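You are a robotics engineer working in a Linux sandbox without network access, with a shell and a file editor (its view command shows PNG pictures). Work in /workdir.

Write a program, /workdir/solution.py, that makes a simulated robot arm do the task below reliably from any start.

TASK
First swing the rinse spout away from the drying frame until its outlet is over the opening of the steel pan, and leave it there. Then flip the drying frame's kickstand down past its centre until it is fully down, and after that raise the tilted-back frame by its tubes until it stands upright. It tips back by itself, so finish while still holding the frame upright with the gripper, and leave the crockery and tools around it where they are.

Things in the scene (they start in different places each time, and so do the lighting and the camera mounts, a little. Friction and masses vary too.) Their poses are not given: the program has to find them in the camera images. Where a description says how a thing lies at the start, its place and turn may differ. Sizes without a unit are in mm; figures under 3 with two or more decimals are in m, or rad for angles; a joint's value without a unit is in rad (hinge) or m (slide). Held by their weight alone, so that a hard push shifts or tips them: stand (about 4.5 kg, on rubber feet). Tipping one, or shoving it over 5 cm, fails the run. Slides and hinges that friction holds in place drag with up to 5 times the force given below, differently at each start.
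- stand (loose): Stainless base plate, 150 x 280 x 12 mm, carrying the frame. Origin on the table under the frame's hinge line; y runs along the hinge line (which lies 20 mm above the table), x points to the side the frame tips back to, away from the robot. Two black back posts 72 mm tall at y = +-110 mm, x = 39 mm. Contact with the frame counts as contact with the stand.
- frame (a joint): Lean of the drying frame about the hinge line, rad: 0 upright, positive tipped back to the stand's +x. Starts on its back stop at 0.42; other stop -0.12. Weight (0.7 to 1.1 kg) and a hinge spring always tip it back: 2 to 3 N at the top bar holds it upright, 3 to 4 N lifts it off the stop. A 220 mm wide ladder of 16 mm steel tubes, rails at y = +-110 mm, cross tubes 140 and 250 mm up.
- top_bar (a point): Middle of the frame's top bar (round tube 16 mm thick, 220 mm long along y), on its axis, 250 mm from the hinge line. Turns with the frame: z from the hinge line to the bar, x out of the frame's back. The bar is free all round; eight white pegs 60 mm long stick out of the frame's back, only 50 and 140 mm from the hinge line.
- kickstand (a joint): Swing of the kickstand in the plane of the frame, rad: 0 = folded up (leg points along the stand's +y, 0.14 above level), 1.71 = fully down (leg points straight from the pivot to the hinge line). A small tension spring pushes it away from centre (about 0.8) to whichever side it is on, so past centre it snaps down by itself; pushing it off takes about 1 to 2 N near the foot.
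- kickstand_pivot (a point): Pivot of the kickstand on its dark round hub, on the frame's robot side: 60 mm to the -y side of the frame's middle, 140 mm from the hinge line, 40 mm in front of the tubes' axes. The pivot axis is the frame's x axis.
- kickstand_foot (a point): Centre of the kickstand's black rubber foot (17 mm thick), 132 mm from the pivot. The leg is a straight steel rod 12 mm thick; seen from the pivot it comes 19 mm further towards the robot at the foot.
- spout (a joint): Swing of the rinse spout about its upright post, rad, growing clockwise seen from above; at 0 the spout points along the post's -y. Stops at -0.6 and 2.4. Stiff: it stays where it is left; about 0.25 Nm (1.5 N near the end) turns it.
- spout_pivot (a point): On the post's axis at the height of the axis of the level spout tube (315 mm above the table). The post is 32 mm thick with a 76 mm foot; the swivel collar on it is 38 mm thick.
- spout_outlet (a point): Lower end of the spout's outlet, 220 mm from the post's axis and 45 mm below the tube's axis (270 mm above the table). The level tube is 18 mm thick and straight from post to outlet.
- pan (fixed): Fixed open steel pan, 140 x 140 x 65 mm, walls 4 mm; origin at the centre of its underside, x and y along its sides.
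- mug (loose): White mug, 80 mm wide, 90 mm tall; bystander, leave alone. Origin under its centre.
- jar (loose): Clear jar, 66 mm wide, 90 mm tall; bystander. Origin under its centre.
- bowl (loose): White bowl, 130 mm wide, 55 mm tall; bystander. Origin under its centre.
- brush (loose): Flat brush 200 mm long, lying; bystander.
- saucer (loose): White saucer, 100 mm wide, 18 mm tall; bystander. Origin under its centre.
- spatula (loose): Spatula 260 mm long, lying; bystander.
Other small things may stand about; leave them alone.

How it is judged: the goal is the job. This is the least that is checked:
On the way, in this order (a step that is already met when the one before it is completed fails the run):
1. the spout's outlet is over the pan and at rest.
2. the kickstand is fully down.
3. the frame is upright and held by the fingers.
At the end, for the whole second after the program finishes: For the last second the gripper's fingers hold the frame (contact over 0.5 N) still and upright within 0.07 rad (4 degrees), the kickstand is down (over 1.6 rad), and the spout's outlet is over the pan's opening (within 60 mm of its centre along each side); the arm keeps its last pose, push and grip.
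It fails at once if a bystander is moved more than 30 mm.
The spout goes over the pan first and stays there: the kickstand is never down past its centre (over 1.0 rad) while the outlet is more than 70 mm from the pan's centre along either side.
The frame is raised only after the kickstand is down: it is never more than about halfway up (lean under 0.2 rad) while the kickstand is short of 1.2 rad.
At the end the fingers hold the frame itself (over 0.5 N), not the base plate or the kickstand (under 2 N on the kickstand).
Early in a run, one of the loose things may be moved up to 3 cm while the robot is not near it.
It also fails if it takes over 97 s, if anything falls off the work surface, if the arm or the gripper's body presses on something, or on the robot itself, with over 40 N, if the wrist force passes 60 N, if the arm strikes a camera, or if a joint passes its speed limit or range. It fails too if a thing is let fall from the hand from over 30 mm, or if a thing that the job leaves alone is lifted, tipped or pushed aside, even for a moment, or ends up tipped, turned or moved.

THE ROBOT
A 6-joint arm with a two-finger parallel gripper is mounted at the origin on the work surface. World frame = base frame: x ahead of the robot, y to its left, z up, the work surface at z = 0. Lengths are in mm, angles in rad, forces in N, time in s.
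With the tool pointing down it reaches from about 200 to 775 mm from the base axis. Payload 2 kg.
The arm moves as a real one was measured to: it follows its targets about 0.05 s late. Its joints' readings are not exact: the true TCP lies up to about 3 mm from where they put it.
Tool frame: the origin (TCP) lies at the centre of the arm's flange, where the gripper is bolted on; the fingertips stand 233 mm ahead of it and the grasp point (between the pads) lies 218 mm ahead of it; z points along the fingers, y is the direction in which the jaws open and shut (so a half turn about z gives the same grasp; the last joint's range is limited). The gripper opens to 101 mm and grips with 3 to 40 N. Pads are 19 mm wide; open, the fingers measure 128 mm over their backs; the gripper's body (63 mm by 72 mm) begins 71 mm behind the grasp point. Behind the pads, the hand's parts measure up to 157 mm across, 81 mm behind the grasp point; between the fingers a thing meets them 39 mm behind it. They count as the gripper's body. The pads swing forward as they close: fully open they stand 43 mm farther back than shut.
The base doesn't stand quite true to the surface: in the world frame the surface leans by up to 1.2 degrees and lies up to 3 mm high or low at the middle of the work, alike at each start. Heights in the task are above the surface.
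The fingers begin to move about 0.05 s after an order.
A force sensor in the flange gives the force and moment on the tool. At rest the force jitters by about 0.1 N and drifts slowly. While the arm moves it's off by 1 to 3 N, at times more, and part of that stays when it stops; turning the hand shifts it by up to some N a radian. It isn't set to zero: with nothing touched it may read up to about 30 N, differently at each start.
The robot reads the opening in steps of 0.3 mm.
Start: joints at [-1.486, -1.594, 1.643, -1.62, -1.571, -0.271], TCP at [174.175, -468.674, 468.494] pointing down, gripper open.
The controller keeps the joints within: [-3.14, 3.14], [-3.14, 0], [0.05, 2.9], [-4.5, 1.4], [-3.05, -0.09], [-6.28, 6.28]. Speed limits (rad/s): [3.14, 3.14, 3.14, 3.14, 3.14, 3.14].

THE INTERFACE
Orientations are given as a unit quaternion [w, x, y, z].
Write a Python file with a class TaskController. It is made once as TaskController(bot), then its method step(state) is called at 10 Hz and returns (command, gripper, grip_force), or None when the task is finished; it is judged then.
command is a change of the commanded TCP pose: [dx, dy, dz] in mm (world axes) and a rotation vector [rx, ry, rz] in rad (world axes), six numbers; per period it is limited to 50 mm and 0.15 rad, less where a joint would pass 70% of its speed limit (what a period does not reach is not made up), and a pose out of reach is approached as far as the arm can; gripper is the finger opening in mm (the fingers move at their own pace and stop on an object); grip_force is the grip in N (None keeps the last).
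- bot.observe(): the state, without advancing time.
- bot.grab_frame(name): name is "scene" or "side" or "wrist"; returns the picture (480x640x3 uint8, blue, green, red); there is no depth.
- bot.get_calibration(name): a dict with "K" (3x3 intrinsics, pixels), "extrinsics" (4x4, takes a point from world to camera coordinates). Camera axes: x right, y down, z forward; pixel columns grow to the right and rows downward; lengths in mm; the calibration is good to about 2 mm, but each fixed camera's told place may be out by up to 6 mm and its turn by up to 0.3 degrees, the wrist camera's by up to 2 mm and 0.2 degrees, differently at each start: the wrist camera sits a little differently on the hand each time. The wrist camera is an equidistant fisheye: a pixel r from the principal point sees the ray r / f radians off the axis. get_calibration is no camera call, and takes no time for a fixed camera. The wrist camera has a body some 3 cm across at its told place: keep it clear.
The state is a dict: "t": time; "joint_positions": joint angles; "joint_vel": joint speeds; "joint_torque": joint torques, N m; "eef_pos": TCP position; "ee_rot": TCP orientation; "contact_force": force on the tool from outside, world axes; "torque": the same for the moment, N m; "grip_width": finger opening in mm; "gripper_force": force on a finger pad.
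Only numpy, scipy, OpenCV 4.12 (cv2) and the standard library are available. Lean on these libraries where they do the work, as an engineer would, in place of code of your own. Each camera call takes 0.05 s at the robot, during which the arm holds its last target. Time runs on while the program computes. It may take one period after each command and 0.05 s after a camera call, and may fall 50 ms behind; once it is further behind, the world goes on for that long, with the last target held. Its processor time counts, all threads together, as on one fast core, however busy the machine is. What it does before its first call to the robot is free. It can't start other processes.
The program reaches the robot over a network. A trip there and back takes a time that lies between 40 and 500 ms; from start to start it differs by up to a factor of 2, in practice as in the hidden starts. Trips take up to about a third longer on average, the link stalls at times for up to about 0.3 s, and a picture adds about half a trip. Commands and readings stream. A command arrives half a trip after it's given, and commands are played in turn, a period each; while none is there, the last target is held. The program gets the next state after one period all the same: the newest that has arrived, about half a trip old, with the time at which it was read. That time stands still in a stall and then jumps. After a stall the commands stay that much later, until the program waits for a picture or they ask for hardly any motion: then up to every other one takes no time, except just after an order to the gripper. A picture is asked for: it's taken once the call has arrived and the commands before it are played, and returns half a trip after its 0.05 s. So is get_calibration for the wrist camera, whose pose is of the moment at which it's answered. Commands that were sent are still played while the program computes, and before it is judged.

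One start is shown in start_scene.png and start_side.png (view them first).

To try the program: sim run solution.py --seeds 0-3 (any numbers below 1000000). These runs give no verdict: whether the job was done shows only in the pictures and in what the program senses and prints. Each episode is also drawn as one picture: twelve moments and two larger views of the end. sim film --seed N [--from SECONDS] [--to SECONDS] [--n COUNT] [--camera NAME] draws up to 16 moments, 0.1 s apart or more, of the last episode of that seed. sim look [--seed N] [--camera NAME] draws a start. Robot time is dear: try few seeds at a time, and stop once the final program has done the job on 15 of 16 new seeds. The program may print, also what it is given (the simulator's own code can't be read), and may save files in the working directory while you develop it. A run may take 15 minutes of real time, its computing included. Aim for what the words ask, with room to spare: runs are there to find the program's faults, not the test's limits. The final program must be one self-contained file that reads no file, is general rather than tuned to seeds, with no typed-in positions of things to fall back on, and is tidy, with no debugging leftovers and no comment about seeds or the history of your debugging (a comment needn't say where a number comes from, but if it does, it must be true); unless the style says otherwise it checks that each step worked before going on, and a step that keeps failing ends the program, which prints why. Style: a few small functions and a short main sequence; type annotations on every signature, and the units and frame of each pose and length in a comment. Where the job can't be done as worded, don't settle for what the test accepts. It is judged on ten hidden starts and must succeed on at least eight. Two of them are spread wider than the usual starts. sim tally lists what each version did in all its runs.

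View /workdir/start_scene.png

View /workdir/start_side.png

```bash
cd /workdir; ls -la; sim --help; sim run --help; sim look --help; sim film --help; nproc; python3 -V
```

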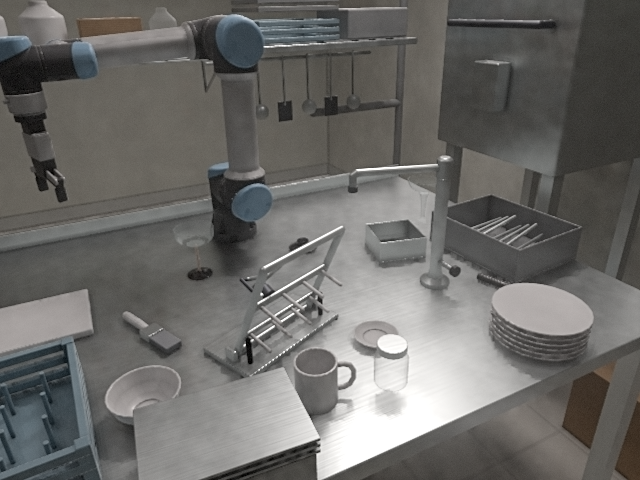

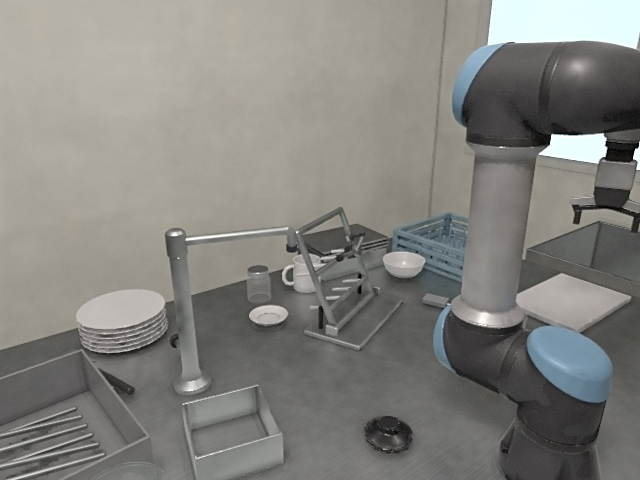

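```text
total 776
drwxr-xr-x  3 agent agent   4096 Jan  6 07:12 .
drwxr-xr-x 23 root  root    4096 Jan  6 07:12 ..
drwxr-xr-x  2 agent agent   4096 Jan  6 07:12 pics
-rw-r--r--  1 agent agent 404281 Jan  1  1970 start_scene.png
-rw-r--r--  1 agent agent 372989 Jan  1  1970 start_side.png
usage: sim [-h] {run,look,film,tally} ...

positional arguments:
  {run,look,film,tally}

options:
  -h, --help            show this help message and exit
usage: sim run [-h] [--seeds SEEDS] [--film] program

positional arguments:
  program

options:
  -h, --help     show this help message and exit
  --seeds SEEDS
  --film
usage: sim look [-h] [--seed SEED] [--camera CAMERA]

options:
  -h, --help       show this help message and exit
  --seed SEED
  --camera CAMERA
usage: sim film [-h] [--seed SEED] [--from START] [--to STOP] [--n N]
                [--camera CAMERA]

options:
  -h, --help       show this help message and exit
  --seed SEED
  --from START
  --to STOP
  --n N
  --camera CAMERA
4
Python 3.13.15
```

```bash
cd /workdir; for s in 0 1 2 3 4 5; do for c in scene side; do sim look --seed $s --camera $c; done; done; sim look --seed 0 --camera wrist; ls pics; sim tally
```

```text
picture: /workdir/pics/look_1.png
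picture: /workdir/pics/look_2.png
picture: /workdir/pics/look_3.png
picture: /workdir/pics/look_4.png
picture: /workdir/pics/look_5.png
picture: /workdir/pics/look_6.png
picture: /workdir/pics/look_7.png
picture: /workdir/pics/look_8.png
picture: /workdir/pics/look_9.png
picture: /workdir/pics/look_10.png
picture: /workdir/pics/look_11.png
picture: /workdir/pics/look_12.png
picture: /workdir/pics/look_13.png
look_1.png
look_10.png
look_11.png
look_12.png
look_13.png
look_2.png
look_3.png
look_4.png
look_5.png
look_6.png
look_7.png
look_8.png
look_9.png
no runs yet
```

```bash
cd /workdir; python3 -c "
import cv2,numpy as np
im=[cv2.imread(f'pics/look_{i}.png') for i in range(1,14)]
print([i.shape for i in im])
cv2.imwrite('a.png',np.vstack([np.hstack(im[0:6:2]),np.hstack(im[1:6:2])]))
cv2.imwrite('b.png',np.vstack([np.hstack(im[6:12:2]),np.hstack(im[7:12:2])]))
"
```

View /workdir/a.png

View /workdir/b.png

View /workdir/pics/look_13.png

```text
[(480, 640, 3), (480, 640, 3), (480, 640, 3), (480, 640, 3), (480, 640, 3), (480, 640, 3), (480, 640, 3), (480, 640, 3), (480, 640, 3), (480, 640, 3), (480, 640, 3), (480, 640, 3), (480, 640, 3)]
```

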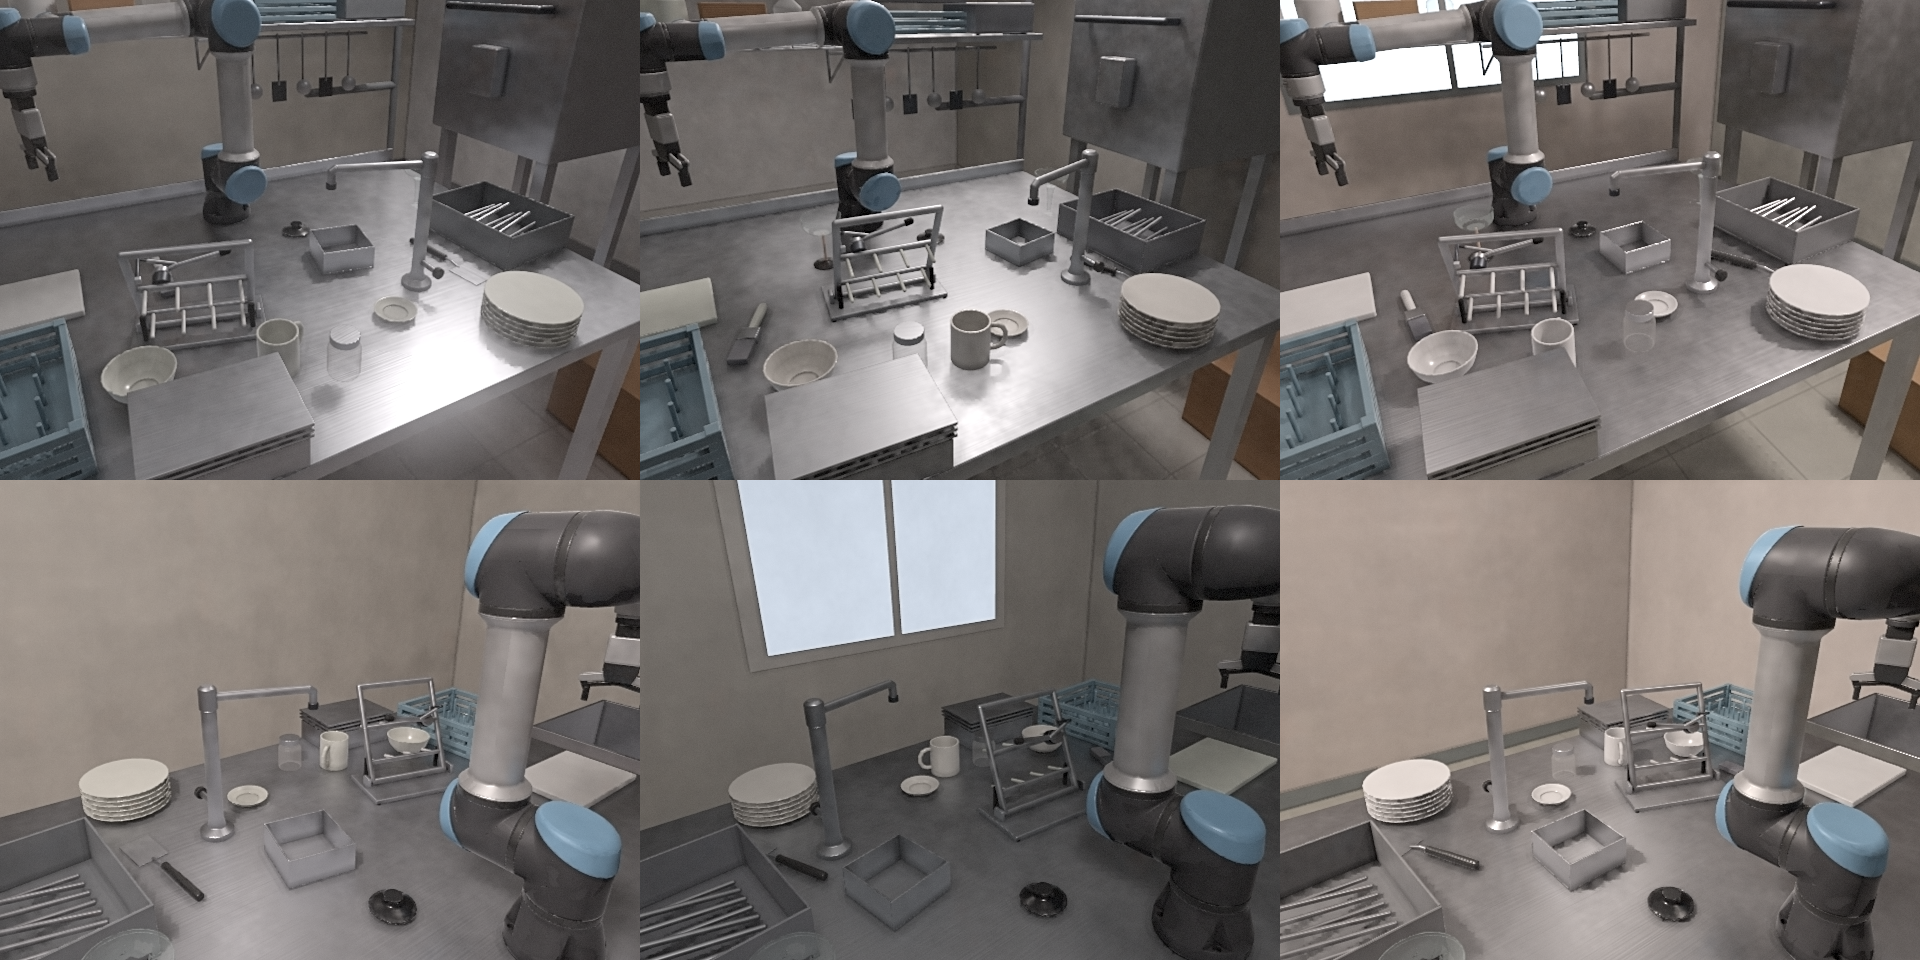

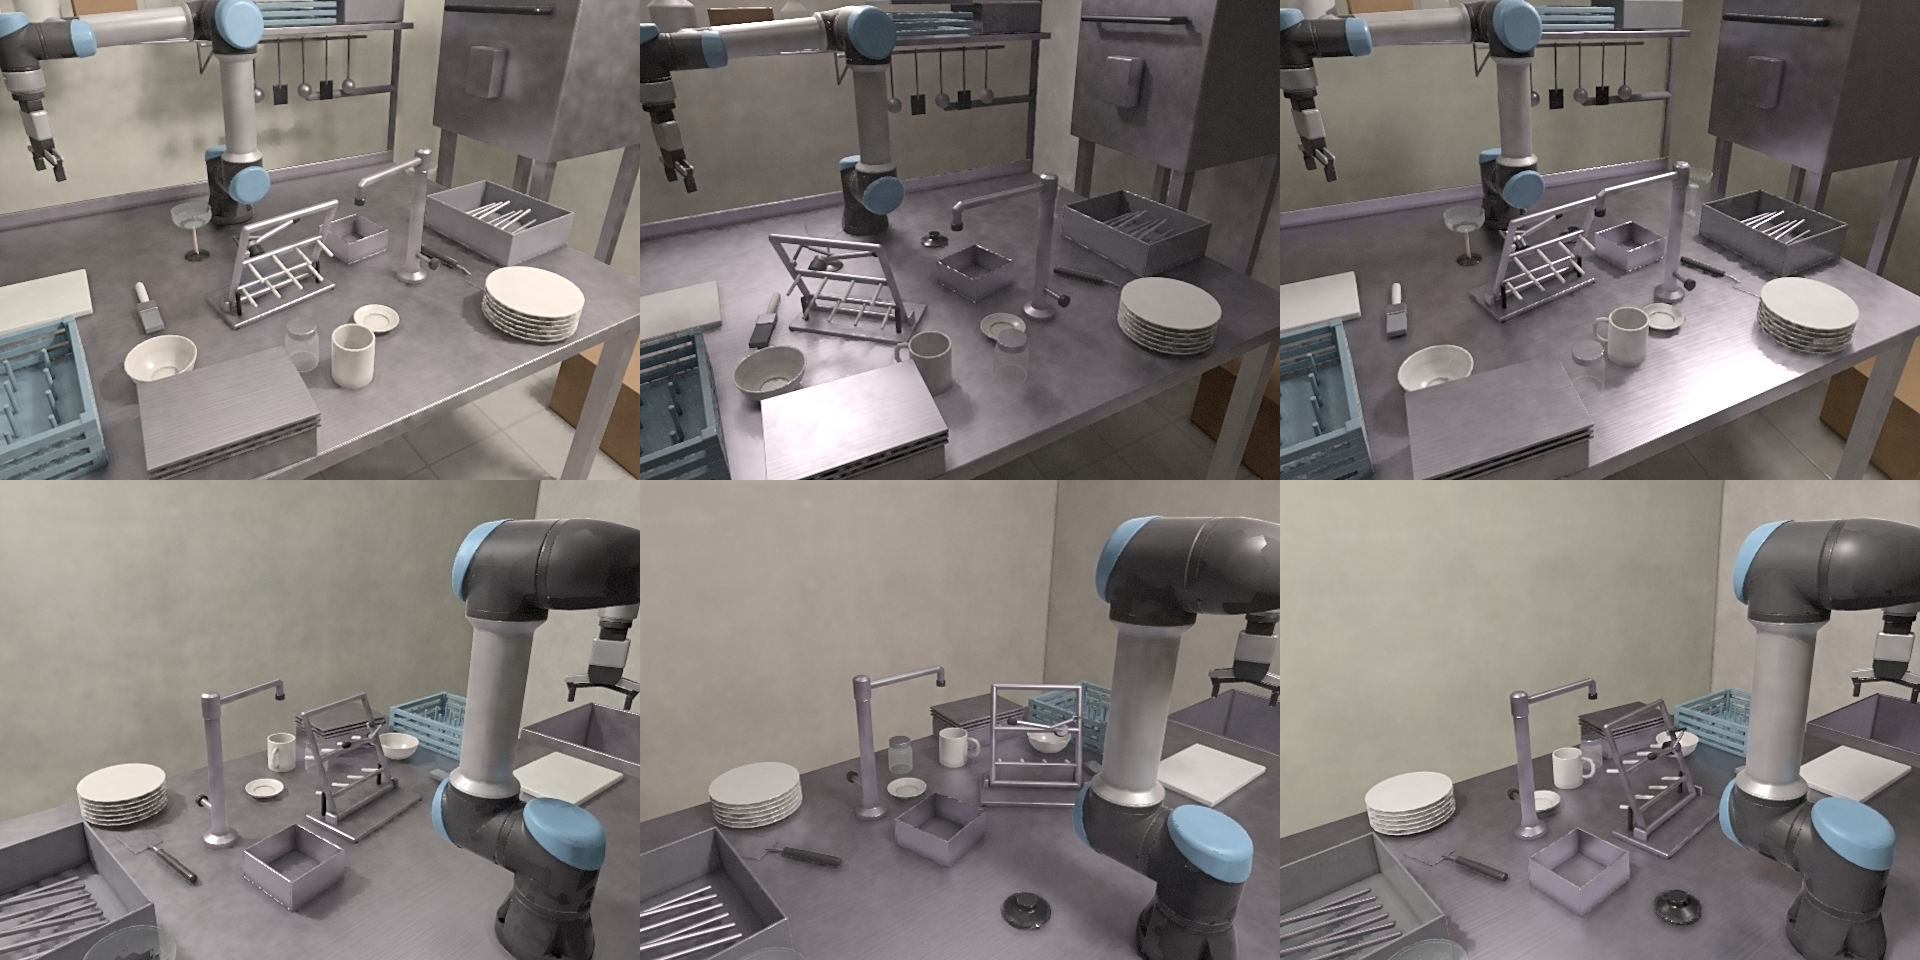

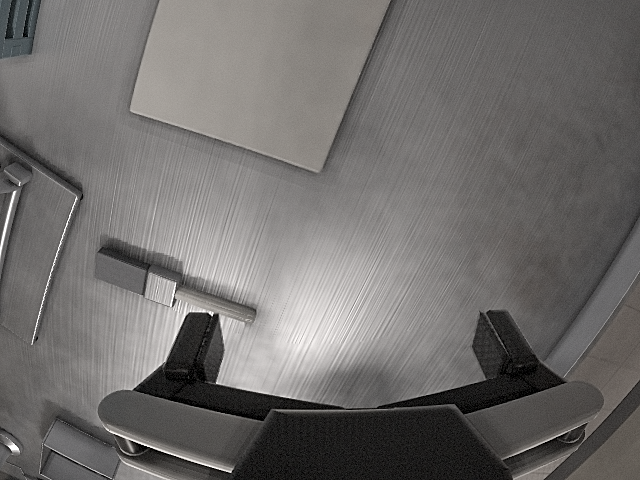

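```bash
cd /workdir; mkdir -p dev data; cat > dev/cal.py <<'E'
import numpy as np
from scipy.spatial.transform import Rotation as R
np.set_printoptions(precision=3,suppress=True,linewidth=150)
class TaskController:
    def __init__(s,bot):
        s.bot=bot
    def step(s,st):
        print(st)
        for n in ("scene","side","wrist"):
            c=s.bot.get_calibration(n); print(n,c); T=np.linalg.inv(c["extrinsics"]); print(T)
        H=np.eye(4);H[:3,:3]=R.from_quat(st["ee_rot"],scalar_first=True).as_matrix();H[:3,3]=st["eef_pos"]
        print(H);print(np.linalg.inv(H)@T); print(s.bot.observe()["t"])
        return None
E
sim run dev/cal.py --seeds 0; python3 -c "import scipy,numpy;print(scipy.__version__,numpy.__version__)"
```

```text
seed 0: ran (1.52 s)
  peaks (forces smoothed over 0.04 s; joint_speed as a share of its limit): {'wrist_N': 0.02, 'joint_speed': 0.0}
  printed:
    {'t': 0.0, 'joint_positions': array([-1.486, -1.594,  1.643, -1.62 , -1.571, -0.271]), 'joint_vel': array([ 0.002, -0.001, -0.002, -0.002, -0.002, -0.   ]), 'joint_torque': array([  0.043, -21.894, -22.474,  -2.377,  -0.017,   0.002]), 'eef_pos': array([ 174.171, -468.674,  468.488]), 'ee_rot': array([-0.   ,  0.821, -0.571, -0.   ]), 'contact_force': array([ 2.738,  4.713, -7.859]), 'torque': array([ 0.154, -0.02 ,  0.043]), 'gripper_force': 0.0, 'grip_width': 100.74}
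    scene {'K': array([[488.779,   0.   , 320.172],
           [  0.   , 488.779, 237.787],
           [  0.   ,   0.   ,   1.   ]]), 'extrinsics': array([[   0.458,    0.889,   -0.002, -305.215],
           [   0.415,   -0.215,   -0.884,  -67.636],
           [  -0.786,    0.404,   -0.468, 1588.031],
           [   0.   ,    0.   ,    0.   ,    1.   ]])}
    [[   0.458    0.415   -0.786 1416.113]
     [   0.889   -0.215    0.404 -384.71 ]
     [  -0.002   -0.884   -0.468  682.784]
     [   0.       0.       0.       1.   ]]
    side {'K': array([[487.253,   0.   , 319.784],
           [  0.   , 487.253, 246.305],
           [  0.   ,   0.   ,   1.   ]]), 'extrinsics': array([[ -0.595,  -0.803,   0.019, 374.789],
           [ -0.299,   0.2  ,  -0.933, 346.995],
           [  0.746,  -0.561,  -0.359, 789.936],
           [  0.   ,   0.   ,   0.   ,   1.   ]])}
    [[  -0.595   -0.299    0.746 -262.579]
     [  -0.803    0.2     -0.561  674.956]
     [   0.019   -0.933   -0.359  600.299]
     [   0.       0.       0.       1.   ]]
    wrist {'K': array([[420.652,   0.   , 319.96 ],
           [  0.   , 420.652, 242.17 ],
           [  0.   ,   0.   ,   1.   ]]), 'extrinsics': array([[ -0.937,  -0.348,  -0.   ,  11.1  ],
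           [ -0.314,   0.846,   0.432, 364.759],
           [ -0.15 ,   0.405,  -0.902, 627.37 ],
           [  0.   ,   0.   ,   0.   ,   1.   ]])}
    [[  -0.937   -0.314   -0.15   219.164]
     [  -0.348    0.846    0.405 -558.456]
     [  -0.       0.432   -0.902  408.485]
     [   0.       0.       0.       1.   ]]
    [[   0.348   -0.937   -0.     174.171]
     [  -0.937   -0.348    0.    -468.674]
     [  -0.       0.      -1.     468.488]
     [   0.       0.       0.       1.   ]]
    [[ -0.     -0.902  -0.432  99.832]
     [  1.     -0.     -0.    -10.9  ]
     [  0.     -0.432   0.902  60.002]
     [  0.      0.      0.      1.   ]]
    0.1167
1 run
1.16.1 2.3.5
```

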